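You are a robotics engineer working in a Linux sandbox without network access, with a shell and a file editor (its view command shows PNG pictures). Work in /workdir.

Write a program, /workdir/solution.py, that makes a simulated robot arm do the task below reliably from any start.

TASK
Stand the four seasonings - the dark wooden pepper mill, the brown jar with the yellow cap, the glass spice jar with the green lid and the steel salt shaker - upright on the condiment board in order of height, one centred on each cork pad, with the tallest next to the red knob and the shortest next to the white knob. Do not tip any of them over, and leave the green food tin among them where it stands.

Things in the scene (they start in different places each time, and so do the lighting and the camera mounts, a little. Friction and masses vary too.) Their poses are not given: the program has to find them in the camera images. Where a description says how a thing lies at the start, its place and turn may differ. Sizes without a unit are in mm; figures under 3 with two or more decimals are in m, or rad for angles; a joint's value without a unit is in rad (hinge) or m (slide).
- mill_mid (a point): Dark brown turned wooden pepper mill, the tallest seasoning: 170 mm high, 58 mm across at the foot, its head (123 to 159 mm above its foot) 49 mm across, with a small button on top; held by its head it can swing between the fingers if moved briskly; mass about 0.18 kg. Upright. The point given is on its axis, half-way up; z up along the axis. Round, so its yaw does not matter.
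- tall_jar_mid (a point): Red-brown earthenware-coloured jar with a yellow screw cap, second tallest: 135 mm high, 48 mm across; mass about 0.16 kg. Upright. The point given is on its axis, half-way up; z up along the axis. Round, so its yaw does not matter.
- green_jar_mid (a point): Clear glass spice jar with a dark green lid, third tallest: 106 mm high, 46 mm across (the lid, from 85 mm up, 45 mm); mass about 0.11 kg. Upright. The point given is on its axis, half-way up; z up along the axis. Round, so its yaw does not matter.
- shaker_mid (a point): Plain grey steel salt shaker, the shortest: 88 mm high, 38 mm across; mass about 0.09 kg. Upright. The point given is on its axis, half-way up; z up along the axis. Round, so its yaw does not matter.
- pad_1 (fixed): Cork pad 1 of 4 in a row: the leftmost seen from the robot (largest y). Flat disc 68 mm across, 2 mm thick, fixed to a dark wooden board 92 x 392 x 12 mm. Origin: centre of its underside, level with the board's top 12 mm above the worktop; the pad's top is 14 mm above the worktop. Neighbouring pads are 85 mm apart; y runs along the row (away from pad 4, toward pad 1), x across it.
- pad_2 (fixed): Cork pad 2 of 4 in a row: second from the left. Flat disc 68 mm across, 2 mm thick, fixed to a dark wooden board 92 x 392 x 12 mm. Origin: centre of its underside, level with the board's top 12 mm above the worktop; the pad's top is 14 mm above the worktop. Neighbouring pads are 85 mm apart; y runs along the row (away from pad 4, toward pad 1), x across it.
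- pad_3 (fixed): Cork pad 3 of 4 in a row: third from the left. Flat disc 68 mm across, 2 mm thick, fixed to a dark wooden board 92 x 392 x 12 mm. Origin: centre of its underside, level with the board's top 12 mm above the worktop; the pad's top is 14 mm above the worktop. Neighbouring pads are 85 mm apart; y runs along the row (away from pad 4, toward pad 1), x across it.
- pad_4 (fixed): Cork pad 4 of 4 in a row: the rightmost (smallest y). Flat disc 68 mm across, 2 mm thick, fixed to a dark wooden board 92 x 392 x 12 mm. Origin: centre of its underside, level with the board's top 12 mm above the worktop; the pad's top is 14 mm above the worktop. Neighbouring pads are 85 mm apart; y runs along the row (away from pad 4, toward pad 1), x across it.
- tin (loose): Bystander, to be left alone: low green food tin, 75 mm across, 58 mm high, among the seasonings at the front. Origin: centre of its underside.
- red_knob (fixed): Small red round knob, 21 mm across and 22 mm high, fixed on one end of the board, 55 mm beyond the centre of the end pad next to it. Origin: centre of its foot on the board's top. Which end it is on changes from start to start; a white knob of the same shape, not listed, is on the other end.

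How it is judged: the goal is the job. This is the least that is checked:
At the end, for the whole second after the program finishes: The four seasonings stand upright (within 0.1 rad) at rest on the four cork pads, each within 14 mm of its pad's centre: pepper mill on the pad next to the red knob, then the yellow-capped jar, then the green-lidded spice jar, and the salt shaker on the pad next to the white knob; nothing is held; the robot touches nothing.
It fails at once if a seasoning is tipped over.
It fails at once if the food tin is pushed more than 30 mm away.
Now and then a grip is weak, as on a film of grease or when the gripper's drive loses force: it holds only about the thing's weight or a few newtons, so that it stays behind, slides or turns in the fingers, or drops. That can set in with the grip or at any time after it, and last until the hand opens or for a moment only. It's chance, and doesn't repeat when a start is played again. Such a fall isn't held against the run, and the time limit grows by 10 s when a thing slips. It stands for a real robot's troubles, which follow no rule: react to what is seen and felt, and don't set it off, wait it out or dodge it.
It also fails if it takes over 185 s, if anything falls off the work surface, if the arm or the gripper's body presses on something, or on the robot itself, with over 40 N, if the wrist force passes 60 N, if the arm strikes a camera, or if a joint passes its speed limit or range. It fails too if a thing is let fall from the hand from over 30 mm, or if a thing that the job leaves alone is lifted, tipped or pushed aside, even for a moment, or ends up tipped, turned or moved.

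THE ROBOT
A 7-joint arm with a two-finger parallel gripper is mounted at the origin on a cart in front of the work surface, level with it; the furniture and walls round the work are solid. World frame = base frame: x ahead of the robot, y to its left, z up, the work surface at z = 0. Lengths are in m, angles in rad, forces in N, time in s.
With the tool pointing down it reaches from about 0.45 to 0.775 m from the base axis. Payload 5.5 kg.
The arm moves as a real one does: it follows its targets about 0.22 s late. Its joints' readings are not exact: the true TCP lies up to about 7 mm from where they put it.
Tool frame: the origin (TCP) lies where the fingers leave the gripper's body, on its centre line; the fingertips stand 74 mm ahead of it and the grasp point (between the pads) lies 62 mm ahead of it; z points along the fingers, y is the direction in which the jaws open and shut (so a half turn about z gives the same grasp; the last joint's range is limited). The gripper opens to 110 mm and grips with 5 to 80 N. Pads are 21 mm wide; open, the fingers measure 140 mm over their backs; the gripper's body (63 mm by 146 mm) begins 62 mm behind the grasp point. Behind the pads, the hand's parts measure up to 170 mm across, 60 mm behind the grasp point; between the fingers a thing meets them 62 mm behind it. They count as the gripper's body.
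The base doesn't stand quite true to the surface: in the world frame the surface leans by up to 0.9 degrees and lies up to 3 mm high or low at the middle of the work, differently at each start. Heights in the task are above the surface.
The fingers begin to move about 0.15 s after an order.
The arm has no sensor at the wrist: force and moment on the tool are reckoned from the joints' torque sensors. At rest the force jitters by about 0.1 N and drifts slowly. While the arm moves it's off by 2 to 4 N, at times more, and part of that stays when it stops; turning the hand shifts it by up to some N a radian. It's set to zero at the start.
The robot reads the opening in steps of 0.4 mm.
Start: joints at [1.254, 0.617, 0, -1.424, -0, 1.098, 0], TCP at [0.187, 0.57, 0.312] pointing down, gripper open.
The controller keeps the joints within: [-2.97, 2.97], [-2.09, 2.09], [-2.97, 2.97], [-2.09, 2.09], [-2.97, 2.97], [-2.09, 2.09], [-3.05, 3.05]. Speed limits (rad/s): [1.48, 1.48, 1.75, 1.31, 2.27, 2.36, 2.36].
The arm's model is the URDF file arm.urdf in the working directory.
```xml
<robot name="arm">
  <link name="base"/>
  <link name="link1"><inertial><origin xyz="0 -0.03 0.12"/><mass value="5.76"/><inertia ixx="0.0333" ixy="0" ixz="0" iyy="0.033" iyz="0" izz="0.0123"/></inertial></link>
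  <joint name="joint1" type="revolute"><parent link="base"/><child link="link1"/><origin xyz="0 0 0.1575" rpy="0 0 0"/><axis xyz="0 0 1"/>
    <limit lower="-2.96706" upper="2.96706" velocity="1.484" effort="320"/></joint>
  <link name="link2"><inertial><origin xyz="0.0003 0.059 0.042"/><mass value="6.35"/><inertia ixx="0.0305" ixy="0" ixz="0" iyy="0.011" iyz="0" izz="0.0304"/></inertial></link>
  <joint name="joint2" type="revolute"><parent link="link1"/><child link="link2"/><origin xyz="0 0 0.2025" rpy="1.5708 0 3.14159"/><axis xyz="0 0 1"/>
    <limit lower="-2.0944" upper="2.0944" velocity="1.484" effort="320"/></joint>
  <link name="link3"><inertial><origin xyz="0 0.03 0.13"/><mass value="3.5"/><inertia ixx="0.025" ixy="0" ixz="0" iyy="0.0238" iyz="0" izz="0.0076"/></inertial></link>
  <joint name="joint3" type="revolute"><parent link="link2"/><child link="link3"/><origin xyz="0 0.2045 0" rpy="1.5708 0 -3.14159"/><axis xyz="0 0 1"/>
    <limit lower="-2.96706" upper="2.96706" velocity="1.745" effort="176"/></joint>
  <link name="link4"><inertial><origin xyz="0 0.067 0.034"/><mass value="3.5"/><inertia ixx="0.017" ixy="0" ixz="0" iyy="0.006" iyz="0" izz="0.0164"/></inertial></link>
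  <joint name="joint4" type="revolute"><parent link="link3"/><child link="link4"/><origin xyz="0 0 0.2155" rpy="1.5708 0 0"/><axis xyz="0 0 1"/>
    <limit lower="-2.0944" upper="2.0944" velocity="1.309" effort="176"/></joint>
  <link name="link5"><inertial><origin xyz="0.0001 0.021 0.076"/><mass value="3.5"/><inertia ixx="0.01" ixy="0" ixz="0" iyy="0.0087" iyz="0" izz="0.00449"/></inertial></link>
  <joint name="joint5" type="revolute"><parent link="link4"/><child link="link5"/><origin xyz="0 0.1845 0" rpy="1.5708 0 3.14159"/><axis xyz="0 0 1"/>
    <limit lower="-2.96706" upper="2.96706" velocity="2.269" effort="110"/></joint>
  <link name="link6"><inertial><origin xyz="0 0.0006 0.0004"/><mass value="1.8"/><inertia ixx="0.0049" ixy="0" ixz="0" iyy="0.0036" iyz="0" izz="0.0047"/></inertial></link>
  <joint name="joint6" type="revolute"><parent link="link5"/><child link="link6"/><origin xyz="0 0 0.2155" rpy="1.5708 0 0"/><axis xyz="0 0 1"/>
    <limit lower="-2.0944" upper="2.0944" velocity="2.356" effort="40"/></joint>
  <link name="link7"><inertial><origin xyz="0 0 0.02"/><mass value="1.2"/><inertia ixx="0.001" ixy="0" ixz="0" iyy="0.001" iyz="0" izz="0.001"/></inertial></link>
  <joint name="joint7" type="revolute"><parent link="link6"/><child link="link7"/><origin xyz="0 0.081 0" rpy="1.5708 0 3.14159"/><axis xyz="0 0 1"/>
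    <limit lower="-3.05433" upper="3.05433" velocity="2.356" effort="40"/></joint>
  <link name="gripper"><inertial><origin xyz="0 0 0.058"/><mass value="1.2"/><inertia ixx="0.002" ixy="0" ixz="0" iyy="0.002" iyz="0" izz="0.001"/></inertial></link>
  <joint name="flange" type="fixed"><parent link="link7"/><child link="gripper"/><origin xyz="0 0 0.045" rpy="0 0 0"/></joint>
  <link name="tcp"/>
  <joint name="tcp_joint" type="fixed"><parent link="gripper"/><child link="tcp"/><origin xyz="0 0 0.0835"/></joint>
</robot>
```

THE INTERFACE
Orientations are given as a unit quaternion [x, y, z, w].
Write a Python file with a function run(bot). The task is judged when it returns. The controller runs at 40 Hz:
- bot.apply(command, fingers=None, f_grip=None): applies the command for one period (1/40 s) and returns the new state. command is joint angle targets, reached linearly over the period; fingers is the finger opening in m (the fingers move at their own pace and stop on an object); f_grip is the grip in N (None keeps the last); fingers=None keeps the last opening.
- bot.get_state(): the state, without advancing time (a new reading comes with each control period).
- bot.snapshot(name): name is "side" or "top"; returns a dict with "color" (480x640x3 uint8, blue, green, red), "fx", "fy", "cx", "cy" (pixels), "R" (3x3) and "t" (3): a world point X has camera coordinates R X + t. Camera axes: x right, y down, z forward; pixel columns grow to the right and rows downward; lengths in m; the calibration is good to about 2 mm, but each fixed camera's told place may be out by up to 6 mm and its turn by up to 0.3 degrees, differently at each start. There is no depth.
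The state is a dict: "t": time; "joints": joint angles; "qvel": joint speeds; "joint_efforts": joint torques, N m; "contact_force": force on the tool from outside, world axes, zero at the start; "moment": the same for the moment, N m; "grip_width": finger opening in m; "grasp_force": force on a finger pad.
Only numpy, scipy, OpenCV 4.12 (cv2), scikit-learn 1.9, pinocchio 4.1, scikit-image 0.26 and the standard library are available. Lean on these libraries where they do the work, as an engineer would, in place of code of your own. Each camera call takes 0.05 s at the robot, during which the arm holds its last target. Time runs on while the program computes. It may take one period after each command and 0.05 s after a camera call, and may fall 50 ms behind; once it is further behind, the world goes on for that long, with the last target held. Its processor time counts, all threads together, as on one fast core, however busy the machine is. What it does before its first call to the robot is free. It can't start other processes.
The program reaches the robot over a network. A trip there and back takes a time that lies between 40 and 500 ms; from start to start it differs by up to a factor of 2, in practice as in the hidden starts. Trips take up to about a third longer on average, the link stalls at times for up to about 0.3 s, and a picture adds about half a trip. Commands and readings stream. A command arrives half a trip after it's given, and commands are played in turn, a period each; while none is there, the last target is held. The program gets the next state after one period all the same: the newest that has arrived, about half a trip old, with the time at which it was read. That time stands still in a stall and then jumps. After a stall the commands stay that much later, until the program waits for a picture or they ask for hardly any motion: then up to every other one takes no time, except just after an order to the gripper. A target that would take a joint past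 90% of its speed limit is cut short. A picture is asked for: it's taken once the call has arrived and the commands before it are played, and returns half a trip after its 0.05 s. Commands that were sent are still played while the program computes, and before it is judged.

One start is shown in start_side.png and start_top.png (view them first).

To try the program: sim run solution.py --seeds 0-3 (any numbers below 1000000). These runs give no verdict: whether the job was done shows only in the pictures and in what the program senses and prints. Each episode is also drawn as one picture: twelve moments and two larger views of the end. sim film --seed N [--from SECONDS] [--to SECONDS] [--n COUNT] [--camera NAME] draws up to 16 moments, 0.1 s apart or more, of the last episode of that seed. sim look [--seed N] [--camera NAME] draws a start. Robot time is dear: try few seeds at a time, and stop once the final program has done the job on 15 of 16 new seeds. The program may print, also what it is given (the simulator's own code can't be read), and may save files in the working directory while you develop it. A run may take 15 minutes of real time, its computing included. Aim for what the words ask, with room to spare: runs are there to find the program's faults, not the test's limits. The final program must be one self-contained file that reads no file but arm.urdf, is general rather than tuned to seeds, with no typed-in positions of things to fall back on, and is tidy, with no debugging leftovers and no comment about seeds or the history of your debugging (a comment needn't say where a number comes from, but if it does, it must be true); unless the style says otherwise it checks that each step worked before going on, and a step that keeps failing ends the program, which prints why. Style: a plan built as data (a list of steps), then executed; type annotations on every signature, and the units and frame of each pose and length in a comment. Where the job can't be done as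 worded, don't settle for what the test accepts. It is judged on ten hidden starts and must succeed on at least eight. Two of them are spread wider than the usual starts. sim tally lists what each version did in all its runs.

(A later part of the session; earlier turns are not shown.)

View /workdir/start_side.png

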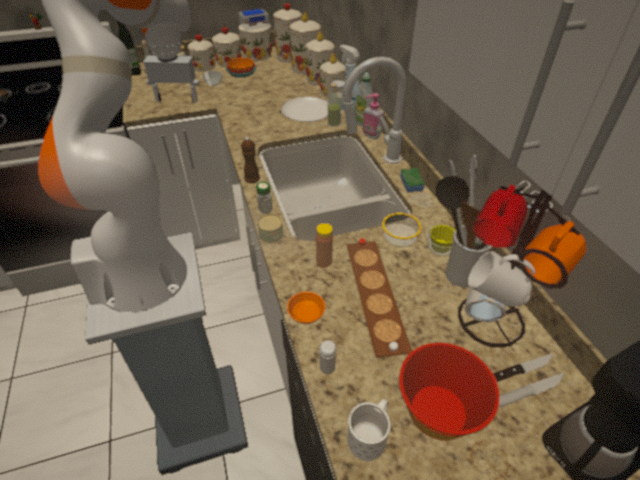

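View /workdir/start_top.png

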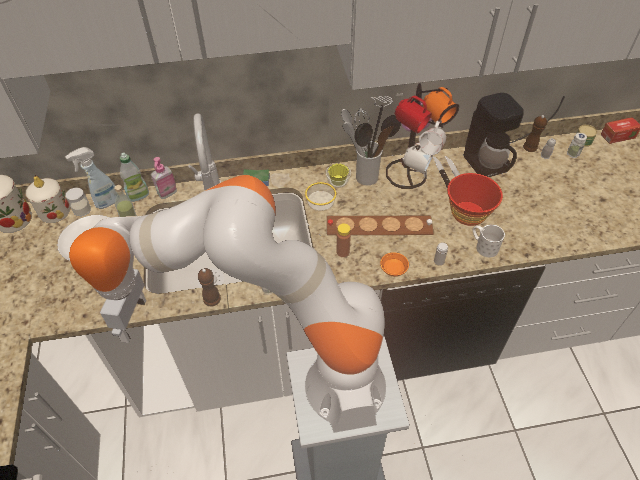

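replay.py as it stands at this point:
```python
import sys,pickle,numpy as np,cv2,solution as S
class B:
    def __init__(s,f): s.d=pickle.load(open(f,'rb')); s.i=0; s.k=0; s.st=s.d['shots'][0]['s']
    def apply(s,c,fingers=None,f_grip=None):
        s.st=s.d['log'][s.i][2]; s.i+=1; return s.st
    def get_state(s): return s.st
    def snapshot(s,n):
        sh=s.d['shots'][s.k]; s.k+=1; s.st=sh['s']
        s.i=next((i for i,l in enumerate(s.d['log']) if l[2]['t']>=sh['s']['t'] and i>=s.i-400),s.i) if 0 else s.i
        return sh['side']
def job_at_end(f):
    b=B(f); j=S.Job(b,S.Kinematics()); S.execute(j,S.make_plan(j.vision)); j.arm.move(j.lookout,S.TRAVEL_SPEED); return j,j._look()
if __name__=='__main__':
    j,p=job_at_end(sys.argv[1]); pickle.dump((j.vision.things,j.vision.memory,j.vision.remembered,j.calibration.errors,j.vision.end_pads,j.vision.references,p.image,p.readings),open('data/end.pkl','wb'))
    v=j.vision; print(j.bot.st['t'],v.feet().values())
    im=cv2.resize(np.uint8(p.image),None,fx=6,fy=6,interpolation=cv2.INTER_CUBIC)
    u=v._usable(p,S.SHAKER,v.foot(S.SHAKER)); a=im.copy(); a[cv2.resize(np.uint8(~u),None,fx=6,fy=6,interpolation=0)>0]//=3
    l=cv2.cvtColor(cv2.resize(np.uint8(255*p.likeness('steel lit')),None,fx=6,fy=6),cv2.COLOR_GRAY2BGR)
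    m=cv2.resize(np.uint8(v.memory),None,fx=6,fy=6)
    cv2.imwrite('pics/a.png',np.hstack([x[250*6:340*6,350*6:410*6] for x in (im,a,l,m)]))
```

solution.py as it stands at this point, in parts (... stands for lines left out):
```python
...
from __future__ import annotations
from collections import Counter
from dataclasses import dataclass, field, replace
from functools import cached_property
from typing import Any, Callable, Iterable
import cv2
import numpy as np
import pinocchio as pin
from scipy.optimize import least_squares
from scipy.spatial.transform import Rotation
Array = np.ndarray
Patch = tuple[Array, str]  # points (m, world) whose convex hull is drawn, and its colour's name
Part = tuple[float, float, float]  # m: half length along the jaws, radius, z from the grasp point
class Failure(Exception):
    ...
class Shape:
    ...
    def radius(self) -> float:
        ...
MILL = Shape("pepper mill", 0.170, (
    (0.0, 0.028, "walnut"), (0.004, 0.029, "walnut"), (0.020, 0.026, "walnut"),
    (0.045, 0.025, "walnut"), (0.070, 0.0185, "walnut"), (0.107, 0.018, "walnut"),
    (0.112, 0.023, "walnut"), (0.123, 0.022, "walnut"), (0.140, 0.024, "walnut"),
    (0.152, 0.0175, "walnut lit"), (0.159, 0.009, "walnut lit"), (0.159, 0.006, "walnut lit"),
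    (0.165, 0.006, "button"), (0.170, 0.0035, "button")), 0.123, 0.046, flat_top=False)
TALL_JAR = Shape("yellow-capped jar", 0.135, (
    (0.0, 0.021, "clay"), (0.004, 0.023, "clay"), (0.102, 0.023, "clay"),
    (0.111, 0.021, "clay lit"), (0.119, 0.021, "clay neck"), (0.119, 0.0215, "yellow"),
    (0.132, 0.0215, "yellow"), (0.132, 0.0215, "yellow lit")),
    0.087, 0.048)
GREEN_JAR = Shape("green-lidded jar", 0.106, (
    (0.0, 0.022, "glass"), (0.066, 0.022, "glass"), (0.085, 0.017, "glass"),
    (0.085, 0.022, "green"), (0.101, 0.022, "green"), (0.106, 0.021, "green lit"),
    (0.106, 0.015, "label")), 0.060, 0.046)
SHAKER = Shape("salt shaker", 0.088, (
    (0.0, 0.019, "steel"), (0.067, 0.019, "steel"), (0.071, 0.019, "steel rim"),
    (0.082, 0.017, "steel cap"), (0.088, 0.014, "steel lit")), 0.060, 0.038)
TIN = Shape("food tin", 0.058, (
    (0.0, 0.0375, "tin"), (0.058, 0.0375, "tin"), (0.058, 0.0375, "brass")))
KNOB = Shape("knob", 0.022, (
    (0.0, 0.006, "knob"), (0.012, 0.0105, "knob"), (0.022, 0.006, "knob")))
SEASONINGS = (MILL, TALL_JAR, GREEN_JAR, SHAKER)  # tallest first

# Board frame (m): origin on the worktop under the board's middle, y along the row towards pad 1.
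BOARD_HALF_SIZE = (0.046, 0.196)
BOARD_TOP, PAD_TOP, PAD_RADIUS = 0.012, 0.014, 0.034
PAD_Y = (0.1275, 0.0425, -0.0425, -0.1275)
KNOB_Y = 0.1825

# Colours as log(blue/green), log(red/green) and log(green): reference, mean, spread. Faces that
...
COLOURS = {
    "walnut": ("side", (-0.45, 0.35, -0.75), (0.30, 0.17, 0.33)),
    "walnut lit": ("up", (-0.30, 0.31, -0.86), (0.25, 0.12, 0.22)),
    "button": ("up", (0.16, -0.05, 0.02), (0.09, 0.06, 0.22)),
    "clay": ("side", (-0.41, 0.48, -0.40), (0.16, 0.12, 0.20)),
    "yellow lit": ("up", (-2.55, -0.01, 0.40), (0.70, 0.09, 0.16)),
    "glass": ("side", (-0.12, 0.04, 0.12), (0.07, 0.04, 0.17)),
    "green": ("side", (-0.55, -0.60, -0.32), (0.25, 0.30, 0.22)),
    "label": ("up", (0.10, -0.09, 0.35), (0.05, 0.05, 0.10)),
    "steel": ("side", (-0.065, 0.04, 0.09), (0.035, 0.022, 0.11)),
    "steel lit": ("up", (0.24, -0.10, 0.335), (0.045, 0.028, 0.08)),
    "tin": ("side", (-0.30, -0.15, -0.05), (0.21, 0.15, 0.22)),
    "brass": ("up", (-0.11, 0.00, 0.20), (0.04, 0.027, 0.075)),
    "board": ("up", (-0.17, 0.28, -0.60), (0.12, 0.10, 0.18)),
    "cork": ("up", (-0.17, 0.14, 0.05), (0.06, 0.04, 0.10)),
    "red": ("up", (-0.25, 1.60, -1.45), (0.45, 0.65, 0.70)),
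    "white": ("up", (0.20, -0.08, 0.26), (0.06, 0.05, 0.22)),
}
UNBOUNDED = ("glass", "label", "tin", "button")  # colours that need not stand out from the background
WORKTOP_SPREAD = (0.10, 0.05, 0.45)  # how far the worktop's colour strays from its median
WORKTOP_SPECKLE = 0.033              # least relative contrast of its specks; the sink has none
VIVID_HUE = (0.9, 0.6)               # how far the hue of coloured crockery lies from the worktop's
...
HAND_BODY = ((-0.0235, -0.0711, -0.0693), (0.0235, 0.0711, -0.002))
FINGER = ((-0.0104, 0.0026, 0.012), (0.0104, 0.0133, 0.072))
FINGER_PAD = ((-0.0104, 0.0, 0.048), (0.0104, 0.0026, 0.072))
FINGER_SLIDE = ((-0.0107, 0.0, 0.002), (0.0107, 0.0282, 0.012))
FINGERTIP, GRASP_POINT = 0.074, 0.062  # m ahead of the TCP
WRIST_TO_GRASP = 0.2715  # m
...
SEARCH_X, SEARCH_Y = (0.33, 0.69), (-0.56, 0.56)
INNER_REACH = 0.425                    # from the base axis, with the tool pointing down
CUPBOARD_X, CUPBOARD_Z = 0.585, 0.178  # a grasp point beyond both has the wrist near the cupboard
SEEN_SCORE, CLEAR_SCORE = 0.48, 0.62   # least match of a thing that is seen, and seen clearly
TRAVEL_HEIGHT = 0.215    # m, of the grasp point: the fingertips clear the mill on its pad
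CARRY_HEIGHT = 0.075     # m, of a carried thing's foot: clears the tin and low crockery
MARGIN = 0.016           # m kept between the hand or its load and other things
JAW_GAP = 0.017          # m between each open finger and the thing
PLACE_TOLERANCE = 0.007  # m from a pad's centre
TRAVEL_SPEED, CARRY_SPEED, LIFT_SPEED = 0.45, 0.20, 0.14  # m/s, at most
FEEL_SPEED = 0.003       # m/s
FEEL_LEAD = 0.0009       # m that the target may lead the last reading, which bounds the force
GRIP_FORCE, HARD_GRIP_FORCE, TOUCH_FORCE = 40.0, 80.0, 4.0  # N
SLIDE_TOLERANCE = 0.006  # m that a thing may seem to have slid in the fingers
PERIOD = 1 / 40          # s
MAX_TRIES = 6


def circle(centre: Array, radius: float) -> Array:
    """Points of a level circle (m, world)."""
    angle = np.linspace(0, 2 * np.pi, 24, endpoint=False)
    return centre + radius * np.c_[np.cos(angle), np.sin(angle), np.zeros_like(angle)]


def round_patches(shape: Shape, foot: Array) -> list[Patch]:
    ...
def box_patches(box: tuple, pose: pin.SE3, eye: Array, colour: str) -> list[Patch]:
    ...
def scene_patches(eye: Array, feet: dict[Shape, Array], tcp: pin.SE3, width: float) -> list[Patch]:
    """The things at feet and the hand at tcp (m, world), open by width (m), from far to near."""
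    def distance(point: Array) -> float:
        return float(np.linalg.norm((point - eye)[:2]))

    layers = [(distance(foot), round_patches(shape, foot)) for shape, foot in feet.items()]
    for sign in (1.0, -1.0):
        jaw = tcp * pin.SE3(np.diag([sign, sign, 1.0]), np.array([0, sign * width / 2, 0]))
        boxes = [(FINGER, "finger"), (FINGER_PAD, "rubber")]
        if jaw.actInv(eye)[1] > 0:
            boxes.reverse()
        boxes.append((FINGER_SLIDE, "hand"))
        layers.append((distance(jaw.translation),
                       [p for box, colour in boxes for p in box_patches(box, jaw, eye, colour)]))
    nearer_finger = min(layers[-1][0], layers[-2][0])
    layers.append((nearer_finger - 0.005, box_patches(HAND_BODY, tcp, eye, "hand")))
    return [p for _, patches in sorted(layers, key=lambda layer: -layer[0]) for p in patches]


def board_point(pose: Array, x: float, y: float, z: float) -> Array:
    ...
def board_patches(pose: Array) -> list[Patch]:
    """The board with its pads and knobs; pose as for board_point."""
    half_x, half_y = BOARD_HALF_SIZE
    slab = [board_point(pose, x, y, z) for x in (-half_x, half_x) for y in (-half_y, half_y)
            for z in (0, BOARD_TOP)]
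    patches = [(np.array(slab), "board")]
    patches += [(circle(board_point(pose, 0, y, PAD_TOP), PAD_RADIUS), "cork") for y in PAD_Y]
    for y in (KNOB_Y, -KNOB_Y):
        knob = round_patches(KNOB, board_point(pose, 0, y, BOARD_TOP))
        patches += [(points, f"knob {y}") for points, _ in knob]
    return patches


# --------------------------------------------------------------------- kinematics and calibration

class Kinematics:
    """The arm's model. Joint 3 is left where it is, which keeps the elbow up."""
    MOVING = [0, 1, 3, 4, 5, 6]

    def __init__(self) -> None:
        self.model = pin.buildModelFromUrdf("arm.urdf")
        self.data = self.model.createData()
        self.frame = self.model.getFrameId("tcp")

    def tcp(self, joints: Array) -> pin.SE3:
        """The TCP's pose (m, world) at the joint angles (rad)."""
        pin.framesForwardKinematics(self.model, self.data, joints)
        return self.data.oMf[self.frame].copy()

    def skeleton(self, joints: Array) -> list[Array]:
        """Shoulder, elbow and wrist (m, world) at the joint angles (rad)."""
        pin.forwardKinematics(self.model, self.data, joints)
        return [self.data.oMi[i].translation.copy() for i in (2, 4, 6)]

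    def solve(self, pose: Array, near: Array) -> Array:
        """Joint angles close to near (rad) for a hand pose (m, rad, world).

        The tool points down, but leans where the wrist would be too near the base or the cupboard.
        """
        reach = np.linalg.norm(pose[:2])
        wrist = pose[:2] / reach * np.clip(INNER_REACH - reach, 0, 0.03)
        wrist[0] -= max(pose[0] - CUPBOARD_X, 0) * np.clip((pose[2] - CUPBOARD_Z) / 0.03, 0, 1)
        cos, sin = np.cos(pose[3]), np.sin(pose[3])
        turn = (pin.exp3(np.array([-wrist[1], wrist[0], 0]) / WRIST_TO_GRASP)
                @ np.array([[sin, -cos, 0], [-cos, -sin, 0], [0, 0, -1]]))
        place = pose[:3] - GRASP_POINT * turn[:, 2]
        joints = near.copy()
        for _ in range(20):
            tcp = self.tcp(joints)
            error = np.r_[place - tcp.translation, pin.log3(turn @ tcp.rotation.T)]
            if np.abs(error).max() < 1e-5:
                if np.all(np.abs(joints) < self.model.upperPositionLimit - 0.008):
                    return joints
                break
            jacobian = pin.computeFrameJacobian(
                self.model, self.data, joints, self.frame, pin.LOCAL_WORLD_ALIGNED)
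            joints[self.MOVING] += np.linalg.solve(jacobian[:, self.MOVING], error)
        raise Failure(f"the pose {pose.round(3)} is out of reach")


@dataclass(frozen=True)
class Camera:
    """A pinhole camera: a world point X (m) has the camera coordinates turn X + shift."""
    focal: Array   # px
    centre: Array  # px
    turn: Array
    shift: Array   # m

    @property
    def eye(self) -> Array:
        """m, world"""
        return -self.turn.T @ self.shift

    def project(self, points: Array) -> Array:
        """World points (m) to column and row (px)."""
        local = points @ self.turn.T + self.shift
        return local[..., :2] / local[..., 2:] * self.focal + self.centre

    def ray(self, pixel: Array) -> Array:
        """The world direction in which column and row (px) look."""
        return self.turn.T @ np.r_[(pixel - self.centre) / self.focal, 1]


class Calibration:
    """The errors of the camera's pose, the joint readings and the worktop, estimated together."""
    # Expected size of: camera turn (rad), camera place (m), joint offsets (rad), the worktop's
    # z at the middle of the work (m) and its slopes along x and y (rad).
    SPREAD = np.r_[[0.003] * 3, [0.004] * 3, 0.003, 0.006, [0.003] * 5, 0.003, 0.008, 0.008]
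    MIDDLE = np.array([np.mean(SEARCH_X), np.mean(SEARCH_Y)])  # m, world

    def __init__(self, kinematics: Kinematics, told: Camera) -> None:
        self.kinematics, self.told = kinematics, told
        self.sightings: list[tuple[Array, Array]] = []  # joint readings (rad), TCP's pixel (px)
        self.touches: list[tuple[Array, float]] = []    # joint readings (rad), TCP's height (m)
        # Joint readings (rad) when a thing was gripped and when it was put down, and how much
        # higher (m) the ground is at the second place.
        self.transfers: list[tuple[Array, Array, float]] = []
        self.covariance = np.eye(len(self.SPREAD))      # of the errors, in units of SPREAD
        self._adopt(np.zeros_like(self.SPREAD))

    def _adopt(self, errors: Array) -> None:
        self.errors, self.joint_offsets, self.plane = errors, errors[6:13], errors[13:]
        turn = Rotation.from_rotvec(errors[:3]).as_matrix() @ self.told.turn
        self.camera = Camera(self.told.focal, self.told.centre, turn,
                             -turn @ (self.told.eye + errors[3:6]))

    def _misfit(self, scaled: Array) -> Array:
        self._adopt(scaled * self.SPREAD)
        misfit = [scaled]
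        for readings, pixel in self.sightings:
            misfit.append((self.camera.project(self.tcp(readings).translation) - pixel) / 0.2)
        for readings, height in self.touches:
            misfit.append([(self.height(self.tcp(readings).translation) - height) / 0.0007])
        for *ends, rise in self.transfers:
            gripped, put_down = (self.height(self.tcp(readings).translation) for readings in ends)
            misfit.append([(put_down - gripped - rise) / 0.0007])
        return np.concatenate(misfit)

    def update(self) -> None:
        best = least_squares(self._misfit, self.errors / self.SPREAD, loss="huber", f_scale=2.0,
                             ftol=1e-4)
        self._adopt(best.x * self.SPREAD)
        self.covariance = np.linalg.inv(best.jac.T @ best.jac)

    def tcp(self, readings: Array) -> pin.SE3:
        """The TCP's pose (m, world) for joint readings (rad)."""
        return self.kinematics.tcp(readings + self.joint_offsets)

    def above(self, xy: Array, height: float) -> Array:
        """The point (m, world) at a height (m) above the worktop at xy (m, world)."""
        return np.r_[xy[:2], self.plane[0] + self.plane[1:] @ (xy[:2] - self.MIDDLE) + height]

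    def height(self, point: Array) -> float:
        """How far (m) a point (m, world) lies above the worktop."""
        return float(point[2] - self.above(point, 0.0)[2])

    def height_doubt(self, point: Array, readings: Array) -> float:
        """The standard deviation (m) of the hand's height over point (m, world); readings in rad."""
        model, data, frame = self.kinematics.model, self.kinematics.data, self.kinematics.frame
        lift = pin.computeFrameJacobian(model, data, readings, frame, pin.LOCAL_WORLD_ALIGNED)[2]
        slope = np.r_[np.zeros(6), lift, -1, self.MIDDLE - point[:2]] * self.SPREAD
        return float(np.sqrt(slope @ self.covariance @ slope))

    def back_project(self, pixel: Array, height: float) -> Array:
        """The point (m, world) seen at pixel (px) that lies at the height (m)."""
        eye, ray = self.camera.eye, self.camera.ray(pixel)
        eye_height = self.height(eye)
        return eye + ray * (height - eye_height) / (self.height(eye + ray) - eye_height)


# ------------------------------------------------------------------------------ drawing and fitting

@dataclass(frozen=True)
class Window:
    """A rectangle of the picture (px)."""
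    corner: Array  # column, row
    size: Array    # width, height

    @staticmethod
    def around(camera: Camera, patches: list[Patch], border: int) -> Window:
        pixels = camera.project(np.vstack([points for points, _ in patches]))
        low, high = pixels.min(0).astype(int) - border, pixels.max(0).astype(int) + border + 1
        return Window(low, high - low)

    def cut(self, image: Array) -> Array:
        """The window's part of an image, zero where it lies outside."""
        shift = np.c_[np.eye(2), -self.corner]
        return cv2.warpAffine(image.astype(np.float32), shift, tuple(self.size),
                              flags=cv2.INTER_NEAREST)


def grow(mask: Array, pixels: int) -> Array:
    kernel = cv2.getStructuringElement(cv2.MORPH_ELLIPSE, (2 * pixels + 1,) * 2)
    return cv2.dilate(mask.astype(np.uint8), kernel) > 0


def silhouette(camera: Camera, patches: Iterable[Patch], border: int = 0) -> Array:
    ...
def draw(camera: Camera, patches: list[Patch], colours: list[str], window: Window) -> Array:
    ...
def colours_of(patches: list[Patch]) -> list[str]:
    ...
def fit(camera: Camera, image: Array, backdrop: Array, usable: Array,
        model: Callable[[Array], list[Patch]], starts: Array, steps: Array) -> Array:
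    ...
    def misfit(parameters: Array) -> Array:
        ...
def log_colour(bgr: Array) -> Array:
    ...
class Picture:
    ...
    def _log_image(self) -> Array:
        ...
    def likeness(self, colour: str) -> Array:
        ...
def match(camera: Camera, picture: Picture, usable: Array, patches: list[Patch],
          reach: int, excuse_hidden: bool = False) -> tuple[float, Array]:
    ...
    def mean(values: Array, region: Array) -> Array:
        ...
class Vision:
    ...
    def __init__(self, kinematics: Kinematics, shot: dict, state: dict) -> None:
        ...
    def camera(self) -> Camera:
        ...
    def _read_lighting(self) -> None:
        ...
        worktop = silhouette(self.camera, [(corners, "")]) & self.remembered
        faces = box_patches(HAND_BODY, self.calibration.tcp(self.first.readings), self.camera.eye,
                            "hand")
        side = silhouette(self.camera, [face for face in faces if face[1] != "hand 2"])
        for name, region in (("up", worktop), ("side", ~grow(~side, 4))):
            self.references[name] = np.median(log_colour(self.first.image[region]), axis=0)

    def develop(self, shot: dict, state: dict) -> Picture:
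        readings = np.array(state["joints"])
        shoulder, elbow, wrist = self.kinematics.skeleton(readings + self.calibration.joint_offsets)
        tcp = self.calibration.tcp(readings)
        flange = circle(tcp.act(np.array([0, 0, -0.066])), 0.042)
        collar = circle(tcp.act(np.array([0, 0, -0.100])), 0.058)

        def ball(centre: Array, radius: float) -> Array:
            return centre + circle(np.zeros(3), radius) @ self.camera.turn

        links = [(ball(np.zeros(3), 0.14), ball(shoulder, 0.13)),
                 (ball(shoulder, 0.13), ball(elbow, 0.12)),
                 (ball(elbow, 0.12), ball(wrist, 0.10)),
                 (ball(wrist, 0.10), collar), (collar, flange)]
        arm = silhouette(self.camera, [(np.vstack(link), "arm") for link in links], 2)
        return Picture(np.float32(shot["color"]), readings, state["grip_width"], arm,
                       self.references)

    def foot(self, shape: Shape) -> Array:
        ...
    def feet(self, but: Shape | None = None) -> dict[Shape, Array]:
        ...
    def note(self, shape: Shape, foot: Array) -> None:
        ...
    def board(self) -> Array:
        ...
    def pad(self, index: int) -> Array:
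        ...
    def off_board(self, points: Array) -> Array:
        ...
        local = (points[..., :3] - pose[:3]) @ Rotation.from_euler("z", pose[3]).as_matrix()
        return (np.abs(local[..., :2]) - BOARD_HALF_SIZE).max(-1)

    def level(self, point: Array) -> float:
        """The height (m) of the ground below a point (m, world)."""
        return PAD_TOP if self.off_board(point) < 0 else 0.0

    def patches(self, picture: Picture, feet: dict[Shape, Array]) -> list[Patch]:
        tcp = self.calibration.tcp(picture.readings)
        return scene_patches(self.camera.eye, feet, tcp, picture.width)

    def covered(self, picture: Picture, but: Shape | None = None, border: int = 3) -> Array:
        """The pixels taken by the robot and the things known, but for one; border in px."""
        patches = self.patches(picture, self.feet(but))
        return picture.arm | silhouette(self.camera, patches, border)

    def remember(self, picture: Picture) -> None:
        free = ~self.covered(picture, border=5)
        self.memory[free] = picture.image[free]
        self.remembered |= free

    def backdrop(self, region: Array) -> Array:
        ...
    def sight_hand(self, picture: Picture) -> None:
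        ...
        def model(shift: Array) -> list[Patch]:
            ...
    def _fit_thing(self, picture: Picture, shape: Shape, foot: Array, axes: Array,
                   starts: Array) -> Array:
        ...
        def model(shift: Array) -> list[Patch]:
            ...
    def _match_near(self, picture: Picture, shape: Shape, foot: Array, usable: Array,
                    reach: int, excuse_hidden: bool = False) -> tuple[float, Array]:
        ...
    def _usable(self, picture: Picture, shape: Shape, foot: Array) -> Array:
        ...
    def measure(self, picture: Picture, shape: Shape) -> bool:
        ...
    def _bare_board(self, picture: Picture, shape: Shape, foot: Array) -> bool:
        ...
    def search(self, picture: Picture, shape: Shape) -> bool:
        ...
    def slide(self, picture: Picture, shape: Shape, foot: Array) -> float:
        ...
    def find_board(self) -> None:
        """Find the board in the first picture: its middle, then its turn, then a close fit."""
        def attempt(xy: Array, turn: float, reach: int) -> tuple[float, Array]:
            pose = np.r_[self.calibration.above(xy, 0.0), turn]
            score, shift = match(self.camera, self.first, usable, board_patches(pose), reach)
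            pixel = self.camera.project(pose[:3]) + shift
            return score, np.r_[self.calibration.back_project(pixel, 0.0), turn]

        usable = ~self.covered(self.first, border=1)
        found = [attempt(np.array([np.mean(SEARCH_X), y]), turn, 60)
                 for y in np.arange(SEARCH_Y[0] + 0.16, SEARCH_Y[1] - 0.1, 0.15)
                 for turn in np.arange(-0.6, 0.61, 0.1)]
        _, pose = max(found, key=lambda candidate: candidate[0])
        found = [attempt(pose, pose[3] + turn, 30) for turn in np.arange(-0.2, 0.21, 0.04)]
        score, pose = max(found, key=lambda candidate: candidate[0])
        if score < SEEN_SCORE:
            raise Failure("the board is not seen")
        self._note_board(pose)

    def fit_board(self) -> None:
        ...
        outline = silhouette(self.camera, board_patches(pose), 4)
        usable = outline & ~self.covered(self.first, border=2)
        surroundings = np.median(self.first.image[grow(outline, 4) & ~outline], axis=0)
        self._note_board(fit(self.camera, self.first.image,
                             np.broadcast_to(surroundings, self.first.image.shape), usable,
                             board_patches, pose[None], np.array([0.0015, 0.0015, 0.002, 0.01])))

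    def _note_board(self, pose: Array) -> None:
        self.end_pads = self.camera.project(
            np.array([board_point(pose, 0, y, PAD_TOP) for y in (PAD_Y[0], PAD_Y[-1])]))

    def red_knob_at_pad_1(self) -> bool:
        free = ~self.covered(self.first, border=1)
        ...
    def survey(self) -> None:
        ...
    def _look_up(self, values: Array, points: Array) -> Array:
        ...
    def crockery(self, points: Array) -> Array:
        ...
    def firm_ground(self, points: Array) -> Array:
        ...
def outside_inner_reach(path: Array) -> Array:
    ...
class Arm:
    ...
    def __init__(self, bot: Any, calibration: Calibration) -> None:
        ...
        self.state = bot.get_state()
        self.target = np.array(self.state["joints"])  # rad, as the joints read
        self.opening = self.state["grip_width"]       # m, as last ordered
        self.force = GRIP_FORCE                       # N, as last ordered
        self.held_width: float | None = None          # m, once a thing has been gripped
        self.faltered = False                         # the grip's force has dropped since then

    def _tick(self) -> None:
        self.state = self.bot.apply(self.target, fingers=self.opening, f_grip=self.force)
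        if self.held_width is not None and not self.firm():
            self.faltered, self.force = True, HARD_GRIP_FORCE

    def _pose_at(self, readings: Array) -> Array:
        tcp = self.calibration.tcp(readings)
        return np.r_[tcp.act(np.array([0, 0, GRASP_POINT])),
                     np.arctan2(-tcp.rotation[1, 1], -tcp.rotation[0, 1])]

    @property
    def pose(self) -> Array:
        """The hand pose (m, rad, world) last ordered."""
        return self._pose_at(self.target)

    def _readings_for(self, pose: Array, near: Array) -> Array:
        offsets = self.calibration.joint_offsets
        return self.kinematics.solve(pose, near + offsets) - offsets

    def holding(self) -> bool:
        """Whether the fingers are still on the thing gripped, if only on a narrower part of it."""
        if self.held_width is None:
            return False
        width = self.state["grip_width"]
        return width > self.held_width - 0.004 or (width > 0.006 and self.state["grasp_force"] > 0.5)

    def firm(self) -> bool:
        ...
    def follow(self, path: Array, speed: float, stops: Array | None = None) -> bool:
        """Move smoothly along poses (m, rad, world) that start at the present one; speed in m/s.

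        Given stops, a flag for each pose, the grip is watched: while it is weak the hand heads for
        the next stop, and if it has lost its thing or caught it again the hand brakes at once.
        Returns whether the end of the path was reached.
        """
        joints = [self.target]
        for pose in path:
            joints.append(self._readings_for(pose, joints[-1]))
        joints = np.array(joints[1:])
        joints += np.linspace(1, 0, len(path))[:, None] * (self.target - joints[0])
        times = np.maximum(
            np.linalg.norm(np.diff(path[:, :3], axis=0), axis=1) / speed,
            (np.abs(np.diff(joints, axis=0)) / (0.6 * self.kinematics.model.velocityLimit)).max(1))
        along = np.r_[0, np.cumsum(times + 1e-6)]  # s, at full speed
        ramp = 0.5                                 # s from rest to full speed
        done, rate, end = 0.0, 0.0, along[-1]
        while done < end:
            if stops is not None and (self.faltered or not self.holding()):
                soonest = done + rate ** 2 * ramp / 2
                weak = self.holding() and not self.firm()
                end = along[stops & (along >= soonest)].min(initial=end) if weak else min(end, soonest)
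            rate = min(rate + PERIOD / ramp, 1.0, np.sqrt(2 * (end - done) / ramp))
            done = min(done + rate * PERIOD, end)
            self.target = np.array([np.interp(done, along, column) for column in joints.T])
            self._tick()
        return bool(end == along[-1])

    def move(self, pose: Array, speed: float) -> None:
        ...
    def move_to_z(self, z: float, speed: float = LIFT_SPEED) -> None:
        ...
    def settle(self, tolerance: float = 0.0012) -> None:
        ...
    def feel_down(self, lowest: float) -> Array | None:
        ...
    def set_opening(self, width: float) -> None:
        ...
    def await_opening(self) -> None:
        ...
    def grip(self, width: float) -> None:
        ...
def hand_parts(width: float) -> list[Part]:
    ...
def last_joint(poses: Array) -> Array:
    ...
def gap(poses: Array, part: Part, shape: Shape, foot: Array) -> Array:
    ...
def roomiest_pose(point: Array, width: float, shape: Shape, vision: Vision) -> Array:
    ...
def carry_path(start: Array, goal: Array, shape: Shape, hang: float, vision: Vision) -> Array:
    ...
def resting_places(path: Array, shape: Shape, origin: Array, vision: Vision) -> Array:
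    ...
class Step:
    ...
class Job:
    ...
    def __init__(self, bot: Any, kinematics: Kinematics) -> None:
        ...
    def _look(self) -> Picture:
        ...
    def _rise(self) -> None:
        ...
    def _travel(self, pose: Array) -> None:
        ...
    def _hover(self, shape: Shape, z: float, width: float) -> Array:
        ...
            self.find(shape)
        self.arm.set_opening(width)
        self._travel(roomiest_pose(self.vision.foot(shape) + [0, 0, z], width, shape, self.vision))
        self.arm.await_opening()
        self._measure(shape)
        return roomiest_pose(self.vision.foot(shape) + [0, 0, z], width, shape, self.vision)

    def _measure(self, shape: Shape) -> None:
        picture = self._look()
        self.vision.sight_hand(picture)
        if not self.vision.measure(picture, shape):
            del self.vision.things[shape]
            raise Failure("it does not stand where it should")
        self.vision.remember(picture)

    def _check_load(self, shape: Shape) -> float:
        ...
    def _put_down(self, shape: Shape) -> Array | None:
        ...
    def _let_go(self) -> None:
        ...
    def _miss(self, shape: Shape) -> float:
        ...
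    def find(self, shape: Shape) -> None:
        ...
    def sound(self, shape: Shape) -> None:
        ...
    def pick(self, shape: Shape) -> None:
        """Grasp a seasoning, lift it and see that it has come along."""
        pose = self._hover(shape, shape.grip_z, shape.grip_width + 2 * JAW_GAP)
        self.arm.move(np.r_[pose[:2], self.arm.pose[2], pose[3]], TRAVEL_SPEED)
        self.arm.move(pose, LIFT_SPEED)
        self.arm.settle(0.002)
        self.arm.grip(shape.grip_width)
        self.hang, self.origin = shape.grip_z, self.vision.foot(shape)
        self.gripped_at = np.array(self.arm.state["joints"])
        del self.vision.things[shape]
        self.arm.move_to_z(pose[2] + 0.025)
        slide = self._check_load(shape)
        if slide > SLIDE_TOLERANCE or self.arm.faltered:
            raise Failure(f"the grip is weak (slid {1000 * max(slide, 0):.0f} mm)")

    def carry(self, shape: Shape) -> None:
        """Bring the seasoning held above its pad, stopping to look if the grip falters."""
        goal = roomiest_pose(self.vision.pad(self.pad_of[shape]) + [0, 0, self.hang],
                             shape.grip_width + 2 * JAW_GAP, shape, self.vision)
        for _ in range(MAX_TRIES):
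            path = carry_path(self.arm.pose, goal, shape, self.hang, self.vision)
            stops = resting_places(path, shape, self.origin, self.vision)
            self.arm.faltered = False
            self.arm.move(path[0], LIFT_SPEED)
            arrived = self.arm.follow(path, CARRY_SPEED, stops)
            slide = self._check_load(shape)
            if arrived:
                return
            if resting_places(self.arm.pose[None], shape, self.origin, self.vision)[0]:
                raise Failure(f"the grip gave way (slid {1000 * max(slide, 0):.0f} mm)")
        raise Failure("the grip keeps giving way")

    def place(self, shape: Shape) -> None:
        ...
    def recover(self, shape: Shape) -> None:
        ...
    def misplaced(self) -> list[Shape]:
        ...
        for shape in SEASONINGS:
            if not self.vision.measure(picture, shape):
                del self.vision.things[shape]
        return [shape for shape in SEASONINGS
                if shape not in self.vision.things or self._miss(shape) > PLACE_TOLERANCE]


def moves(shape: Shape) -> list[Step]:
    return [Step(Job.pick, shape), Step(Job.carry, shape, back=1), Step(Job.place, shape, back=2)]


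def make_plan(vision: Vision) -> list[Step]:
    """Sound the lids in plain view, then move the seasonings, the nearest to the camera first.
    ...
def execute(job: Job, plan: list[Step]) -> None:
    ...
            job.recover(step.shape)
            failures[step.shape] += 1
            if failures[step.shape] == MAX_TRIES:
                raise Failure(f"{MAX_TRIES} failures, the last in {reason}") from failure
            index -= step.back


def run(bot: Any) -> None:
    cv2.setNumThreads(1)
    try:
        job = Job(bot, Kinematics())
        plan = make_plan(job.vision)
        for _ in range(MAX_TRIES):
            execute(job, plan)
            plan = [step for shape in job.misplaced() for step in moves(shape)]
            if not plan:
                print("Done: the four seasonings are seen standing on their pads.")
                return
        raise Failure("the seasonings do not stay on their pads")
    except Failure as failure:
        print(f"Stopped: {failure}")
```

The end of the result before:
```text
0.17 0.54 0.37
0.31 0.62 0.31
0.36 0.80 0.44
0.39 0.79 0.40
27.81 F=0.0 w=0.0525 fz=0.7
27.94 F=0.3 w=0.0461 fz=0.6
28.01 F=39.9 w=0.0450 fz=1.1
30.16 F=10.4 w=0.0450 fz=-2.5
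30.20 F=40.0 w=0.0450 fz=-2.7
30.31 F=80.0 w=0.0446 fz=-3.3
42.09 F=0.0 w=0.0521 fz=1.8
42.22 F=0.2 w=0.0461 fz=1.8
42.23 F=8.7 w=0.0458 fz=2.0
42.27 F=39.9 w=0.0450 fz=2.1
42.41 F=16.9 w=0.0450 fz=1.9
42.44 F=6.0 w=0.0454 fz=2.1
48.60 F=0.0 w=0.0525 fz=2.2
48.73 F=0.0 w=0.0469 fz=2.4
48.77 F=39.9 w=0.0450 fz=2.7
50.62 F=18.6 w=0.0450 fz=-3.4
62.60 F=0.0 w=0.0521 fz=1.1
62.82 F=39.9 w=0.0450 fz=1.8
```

```bash
cd /workdir && python - <<'E'
s=open('solution.py').read()
def rep(a,b):
    global s
    assert s.count(a)==1,a
    s=s.replace(a,b)
rep("if slide > SLIDE_TOLERANCE or self.arm.faltered:","if slide > SLIDE_TOLERANCE or not self.arm.firm():")
rep('''            if resting_places(self.arm.pose[None], shape, self.origin, self.vision)[0]:
''','''            insecure = slide > SLIDE_TOLERANCE or not self.arm.firm()
            if insecure and resting_places(self.arm.pose[None], shape, self.origin, self.vision)[0]:
''')
open('solution.py','w').write(s)
E
awk 'length>100{print FILENAME":"FNR": "$0}' solution.py; python -m pyflakes solution.py 2>&1 | head; python - <<'E'
import ast,re
src=open('/workdir/solution.py').read(); t=ast.parse(src)
for n in ast.walk(t):
    if isinstance(n,ast.FunctionDef):
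        miss=[a.arg for a in n.args.args if a.annotation is None and a.arg!='self']
        if miss or n.returns is None: print('ann',n.name)
        if not ast.get_docstring(n): print('nodoc',n.lineno,n.name,[a.arg for a in n.args.args if a.arg!='self'])
        if len(re.findall(r'\b'+n.name+r'\b',src))<2: print('unused',n.name)
for n in set(re.findall(r'\b[A-Z][A-Z_]{2,}\b',src)):
    if len(re.findall(r'\b'+n+r'\b',src))<2: print('once',n)
E
```

```text
solution.py:102: UNBOUNDED = ("glass", "label", "tin", "button")  # colours that need not stand out from the background
solution.py:324:         """The standard deviation (m) of the hand's height over point (m, world); readings in rad."""
solution.py:689:             if within and vacant and score > best_score and not self._bare_board(picture, shape, foot):
solution.py:703:         return float(foot[2] - self._fit_thing(picture, shape, foot, axes, np.c_[0 * drops, drops])[2])
solution.py:835:         return width > self.held_width - 0.004 or (width > 0.006 and self.state["grasp_force"] > 0.5)
solution.py:862:                 end = along[stops & (along >= soonest)].min(initial=end) if weak else min(end, soonest)
solution.py:1114:         Returns the joint readings (rad) at the touch, or None if a weak grip kept it from being felt.
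nodoc 358 grow ['mask', 'pixels']
nodoc 386 colours_of ['patches']
nodoc 1222 moves ['shape']
nodoc 1265 run ['bot']
unused run
nodoc 165 distance ['point']
nodoc 206 __init__ []
nodoc 277 __init__ ['kinematics', 'told']
nodoc 287 _adopt ['errors']
nodoc 293 _misfit ['scaled']
nodoc 305 update []
nodoc 346 around ['camera', 'patches', 'border']
nodoc 404 misfit ['parameters']
nodoc 441 _log_image []
nodoc 468 mean ['values', 'region']
nodoc 497 __init__ ['kinematics', 'shot', 'state']
nodoc 513 camera []
nodoc 526 develop ['shot', 'state']
nodoc 579 patches ['picture', 'feet']
nodoc 588 remember ['picture']
nodoc 734 _note_board ['pose']
nodoc 738 red_knob_at_pad_1 []
nodoc 802 __init__ ['bot', 'calibration']
nodoc 811 _tick []
nodoc 816 _pose_at ['readings']
nodoc 826 _readings_for ['pose', 'near']
nodoc 837 firm []
nodoc 915 await_opening []
nodoc 1054 __init__ ['bot', 'kinematics']
nodoc 1068 _look []
nodoc 1073 _rise []
nodoc 1093 _measure ['shape']
nodoc 1126 _let_go []
nodoc 533 ball ['centre', 'radius']
nodoc 603 model ['shift']
nodoc 624 model ['shift']
nodoc 707 attempt ['xy', 'turn', 'reach']
once INPAINT_TELEA
once MORPH_ELLIPSE
once INTER_AREA
once INTER_NEAREST
once MORPH_CLOSE
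once INTER_LINEAR
```

```bash
cd /workdir && python - <<'E'
s=open('solution.py').read()
def rep(a,b):
    global s
    assert s.count(a)==1,a
    s=s.replace(a,b)
def doc(sig,text,ind=8):
    rep(sig+'\n',sig+'\n'+' '*ind+'"""'+text+'"""\n')
rep('"button")  # colours that need not stand out from the background','"button")  # colours that the background may share')
rep('''"""The standard deviation (m) of the hand's height over point (m, world); readings in rad."""''','''"""Standard deviation (m) of the hand's height at point (m, world); readings in rad."""''')
rep('''            if within and vacant and score > best_score and not self._bare_board(picture, shape, foot):
''','''            plausible = within and vacant and not self._bare_board(picture, shape, foot)
            if plausible and score > best_score:
''')
rep('''        return float(foot[2] - self._fit_thing(picture, shape, foot, axes, np.c_[0 * drops, drops])[2])
''','''        seen = self._fit_thing(picture, shape, foot, axes, np.c_[np.zeros_like(drops), drops])
        return float(foot[2] - seen[2])
''')
rep('''        width = self.state["grip_width"]
        return width > self.held_width - 0.004 or (width > 0.006 and self.state["grasp_force"] > 0.5)
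''','''        width, force = self.state["grip_width"], self.state["grasp_force"]
        return width > self.held_width - 0.004 or (width > 0.006 and force > 0.5)
''')
rep('''                weak = self.holding() and not self.firm()
                end = along[stops & (along >= soonest)].min(initial=end) if weak else min(end, soonest)
''','''                if self.holding() and not self.firm():
                    end = along[stops & (along >= soonest)].min(initial=end)
                else:
                    end = min(end, soonest)
''')
rep("Returns the joint readings (rad) at the touch, or None if a weak grip kept it from being felt.","Returns the joint readings (rad) at the touch, or None if a weak grip hid the touch.")
doc("def grow(mask: Array, pixels: int) -> Array:","The mask widened all round by pixels (px).",4)
doc("def moves(shape: Shape) -> list[Step]:","The steps that take one seasoning to its pad.",4)
doc("def run(bot: Any) -> None:","Do the job, look it over and put right what is amiss; prints why if it has to stop.",4)
doc("    def distance(point: Array) -> float:","The level distance (m) of a point (m, world) from the eye.")
doc("    def _adopt(self, errors: Array) -> None:","Take on the errors (m, rad; ordered as in SPREAD).")
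doc("    def _misfit(self, scaled: Array) -> Array:","The misfits, in standard deviations, for errors given in units of SPREAD.")
doc("    def update(self) -> None:","Estimate the errors anew from everything recorded so far.")
doc("    def around(camera: Camera, patches: list[Patch], border: int) -> Window:","The window that holds the patches, with a border (px).")
doc("    def develop(self, shot: dict, state: dict) -> Picture:","Pair a snapshot with the arm's state and mark the pixels that the arm may cover.")
doc("        def ball(centre: Array, radius: float) -> Array:","A sphere's outline as the camera sees it (m, world).",12)
doc("    def patches(self, picture: Picture, feet: dict[Shape, Array]) -> list[Patch]:","The hand as it is in the picture, and things at feet (m, world).")
doc("    def remember(self, picture: Picture) -> None:","Keep the parts of the picture that show the bare scene.")
doc("    def _note_board(self, pose: Array) -> None:","Record the board's pose (m, rad, world; as for board_point).")
doc("        def attempt(xy: Array, turn: float, reach: int) -> tuple[float, Array]:","The best match and pose within reach (px) of xy (m, world) at a turn (rad).",12)
doc("    def _tick(self) -> None:","Send one period's command; squeeze harder once the grip falters.")
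doc("    def _pose_at(self, readings: Array) -> Array:","The hand pose (m, rad, world) for joint readings (rad).")
doc("    def _readings_for(self, pose: Array, near: Array) -> Array:","Joint readings close to near (rad) for a hand pose (m, rad, world).")
doc("    def _measure(self, shape: Shape) -> None:","Measure the hand and a thing in one picture.")
rep('''def circle(centre: Array, radius: float) -> Array:
    """Points of a level circle (m, world)."""''','''def circle(centre: Array, radius: float) -> Array:
    """Points (m, world) of a level circle of the radius (m) about centre (m, world)."""''')
rep('''(0.132, 0.0215, "yellow lit")),
    0.087, 0.048)''','''(0.132, 0.0215, "yellow lit")), 0.087, 0.048)''')
rep("# Board frame (m): origin on the worktop under the board's middle, y along the row towards pad 1.","# Board frame (m): origin on the worktop under the board's middle, y along the row towards pad 1.")
open('solution.py','w').write(s)
E
awk 'length>100{print FILENAME":"FNR": "$0}' solution.py; python replay.py data/r491420.pkl; md5sum solution.py; sim run solution.py --seeds 20-23
```

```text
pepper mill: 1.9 mm from its pad's centre
yellow-capped jar: 0.6 mm from its pad's centre
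green-lidded jar: 0.3 mm from its pad's centre
at 91 s, pick salt shaker: the grip is weak (slid 25 mm)
salt shaker: 2.4 mm from its pad's centre
115.2333 dict_values([array([0.3950726 , 0.05840753, 0.00116221]), array([ 0.55507809, -0.31826165,  0.01224327]), array([ 0.56427464, -0.23173222,  0.01259091]), array([ 0.57281099, -0.1478921 ,  0.01293971]), array([ 0.58033445, -0.06076411,  0.01329804])])
a2b7c687fd2617883376bb1bccb291d5  solution.py
seed 20: ran (109.83 s, 7.12 s of it while the program computed)
  peaks (forces smoothed over 0.04 s; joint_speed as a share of its limit): {'wrist_N': 15.37, 'joint_speed': 0.6}
  printed:
    yellow-capped jar: 1.6 mm from its pad's centre
    salt shaker: 0.8 mm from its pad's centre
    pepper mill: 4.8 mm from its pad's centre
    green-lidded jar: 2.8 mm from its pad's centre
    Done: the four seasonings are seen standing on their pads.
seed 21: ran (110.32 s, 6.77 s of it while the program computed)
  peaks (forces smoothed over 0.04 s; joint_speed as a share of its limit): {'wrist_N': 19.02, 'joint_speed': 0.6}
  printed:
    pepper mill: 5.1 mm from its pad's centre
    salt shaker: 1.7 mm from its pad's centre
    green-lidded jar: 1.1 mm from its pad's centre
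    yellow-capped jar: 1.0 mm from its pad's centre
    Done: the four seasonings are seen standing on their pads.
seed 22: ran (142.42 s, 6.83 s of it while the program computed)
  peaks (forces smoothed over 0.04 s; joint_speed as a share of its limit): {'wrist_N': 20.89, 'joint_speed': 0.6}
  printed:
    salt shaker: 1.1 mm from its pad's centre
    yellow-capped jar: 0.8 mm from its pad's centre
    at 70 s, pick pepper mill: the grip is weak (slid 6 mm)
    at 82 s, pick pepper mill: the grip is weak (slid 6 mm)
    at 94 s, pick pepper mill: the grip is weak (slid 6 mm)
    at 107 s, pick pepper mill: the grip is weak (slid 7 mm)
    at 120 s, pick pepper mill: the grip is weak (slid 7 mm)
    at 133 s, pick pepper mill: the grip is weak (slid 7 mm)
    Stopped: 6 failures, the last in pick pepper mill: the grip is weak (slid 7 mm)
seed 23: ran (106.91 s, 6.73 s of it while the program computed)
  peaks (forces smoothed over 0.04 s; joint_speed as a share of its limit): {'wrist_N': 17.39, 'joint_speed': 0.6}
  printed:
    salt shaker: 1.1 mm from its pad's centre
    yellow-capped jar: 0.3 mm from its pad's centre
    green-lidded jar: 1.1 mm from its pad's centre
    pepper mill: 0.3 mm from its pad's centre
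    Done: the four seasonings are seen standing on their pads.
seed 20 drawn, picture: /workdir/pics/film_28_20.png
seed 21 drawn, picture: /workdir/pics/film_28_21.png
seed 22 drawn, picture: /workdir/pics/film_28_22.png
seed 23 drawn, picture: /workdir/pics/film_28_23.png
4 run
```

View /workdir/pics/film_28_22.png

```bash
cd /workdir && sim run dev.py --seeds 22 > log4.txt; cat log4.txt
```

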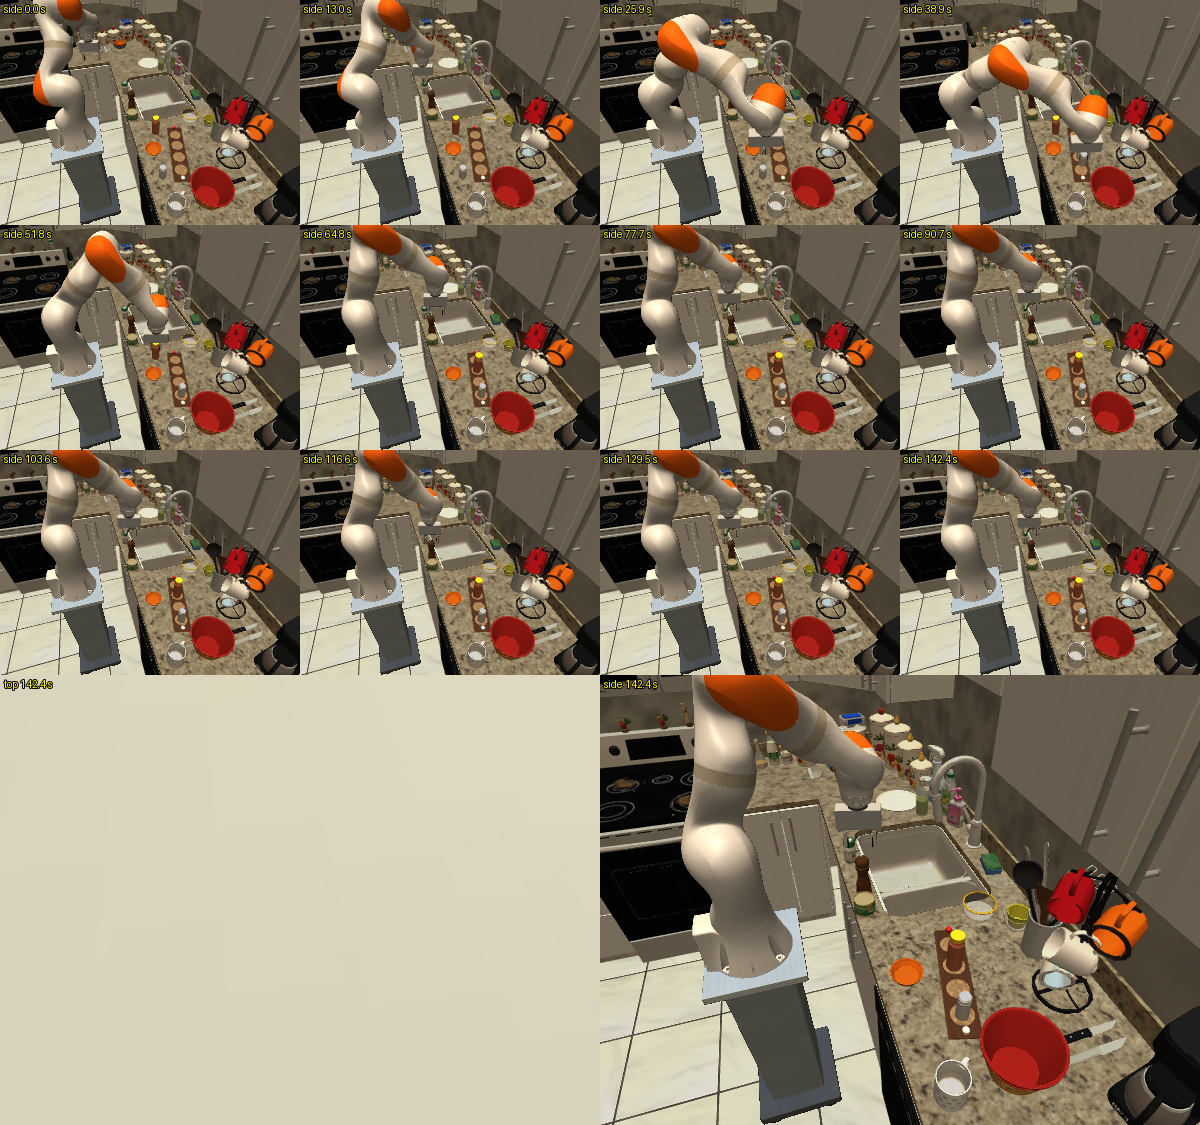

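```text
seed 22: ran (146.36 s, 6.74 s of it while the program computed)
  peaks (forces smoothed over 0.04 s; joint_speed as a share of its limit): {'wrist_N': 19.08, 'joint_speed': 0.6}
  printed:
      2.4 +0.1 measure yello 0.92 [ 0.4936 -0.1084 -0.    ]
      2.5 +0.1 measure peppe 0.83 [0.4039 0.181  0.    ]
      2.6 +0.1 measure green 0.87 [0.3935 0.3771 0.    ]
      2.8 +0.1 measure food  0.93 [0.3812 0.0725 0.    ]
      2.9 +0.1 measure salt  0.90 [ 0.4286 -0.4234  0.    ]
      5.4 +0.1 measure green 0.87 [0.394  0.3741 0.    ]
      6.6 +7.3 feel_down above lowest 0.0206
      3.2 +11.8 sound green-lidded jar
     17.7 +0.1 measure yello 0.92 [ 4.946e-01 -1.118e-01  4.000e-04]
     18.7 +4.5 feel_down above lowest 0.0149
     15.0 +9.0 sound yellow-capped jar
     26.2 +0.1 measure salt  0.88 [ 0.4293 -0.4274  0.0028]
     27.6 +3.1 feel_down above lowest 0.0097
     24.1 +7.9 sound salt shaker
     32.9 +0.1 measure salt  0.88 [ 0.429  -0.4282  0.0036]
     35.0 +1.2 grip 0.0372 40.0N
     37.5 +0.1 slide 0.0002
     32.0 +5.6 pick salt shaker
     40.5 +0.1 slide 0.0017
     37.6 +3.0 carry salt shaker
     41.4 +3.5 feel_down above lowest 0.0081
     47.9 +0.1 measure salt  0.87 [ 0.5354 -0.4292  0.0162]
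    salt shaker: 1.1 mm from its pad's centre
     40.6 +7.4 place salt shaker
     50.3 +0.1 measure yello 0.92 [ 0.494  -0.1138  0.0007]
     52.3 +1.2 grip 0.0472 40.0N
     54.9 +0.1 slide 0.0006
     48.0 +7.0 pick yellow-capped jar
     58.3 +0.1 slide -0.0002
     55.0 +3.4 carry yellow-capped jar
     59.2 +3.3 feel_down above lowest 0.0075
     65.0 +0.0 measure yello 0.96 [ 0.5795 -0.2648  0.0152]
    yellow-capped jar: 0.7 mm from its pad's centre
     58.4 +6.7 place yellow-capped jar
     67.8 +0.1 measure peppe 0.83 [ 0.4046  0.1745 -0.0005]
     69.5 +1.2 grip 0.0472 39.9N
     72.2 +0.2 slide 0.0061
    at 72 s, pick pepper mill: the grip is weak (slid 6 mm)
     72.7 +5.4 feel_down above lowest 0.0009
     80.7 +0.1 measure peppe 0.83 [ 0.4046  0.1747 -0.0005]
     82.4 +1.2 grip 0.0472 39.8N
     84.9 +0.2 slide 0.0063
    at 85 s, pick pepper mill: the grip is weak (slid 6 mm)
     85.4 +5.4 feel_down above lowest 0.0007
     93.2 +0.2 measure peppe 0.83 [ 4.046e-01  1.748e-01 -4.000e-04]
     95.0 +1.2 grip 0.0472 39.8N
     97.5 +0.2 slide 0.0063
    at 97 s, pick pepper mill: the grip is weak (slid 6 mm)
     98.0 +5.7 feel_down above lowest 0.0008
    106.1 +0.1 measure peppe 0.83 [ 4.046e-01  1.748e-01 -4.000e-04]
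    107.8 +1.2 grip 0.0472 39.8N
    110.4 +0.2 slide 0.0064
    at 110 s, pick pepper mill: the grip is weak (slid 6 mm)
    110.9 +5.4 feel_down above lowest 0.0006
    118.8 +0.1 measure peppe 0.84 [ 4.047e-01  1.750e-01 -4.000e-04]
    120.6 +1.2 grip 0.0472 39.8N
    123.1 +0.2 slide 0.0063
    at 123 s, pick pepper mill: the grip is weak (slid 6 mm)
    123.7 +5.8 feel_down above lowest 0.0007
    132.2 +0.2 measure peppe 0.83 [ 4.046e-01  1.748e-01 -4.000e-04]
    134.1 +1.2 grip 0.0472 30.0N
    136.6 +0.1 slide 0.0086
    at 136 s, pick pepper mill: the grip is weak (slid 9 mm)
    137.1 +6.1 feel_down none
    Stopped: 6 failures, the last in pick pepper mill: the grip is weak (slid 9 mm)
    misfit [0.7, -0.3, 0.7, 0.4, 0.6, -0.7, -0.6, 0.8, 0.1, -0.3, -0.0, -0.0, 0.0, 0.1, -0.5, -0.7, -0.7, 0.4, -0.4, 1.3, -0.1, 0.7, -0.0, -0.3, 0.4, -0.5, 0.1, -0.3, -0.5, -0.7, 0.0, -0.1, 0.3, -0.1, 0.4, -0.3, 0.3, -0.0, 0.3, -0.2, 0.1, 0.2, 0.1, -0.5, 0.4, -0.0, -0.1]
    data/r466334.pkl
seed 22 drawn, picture: /workdir/pics/film_29_22.png
1 run
```

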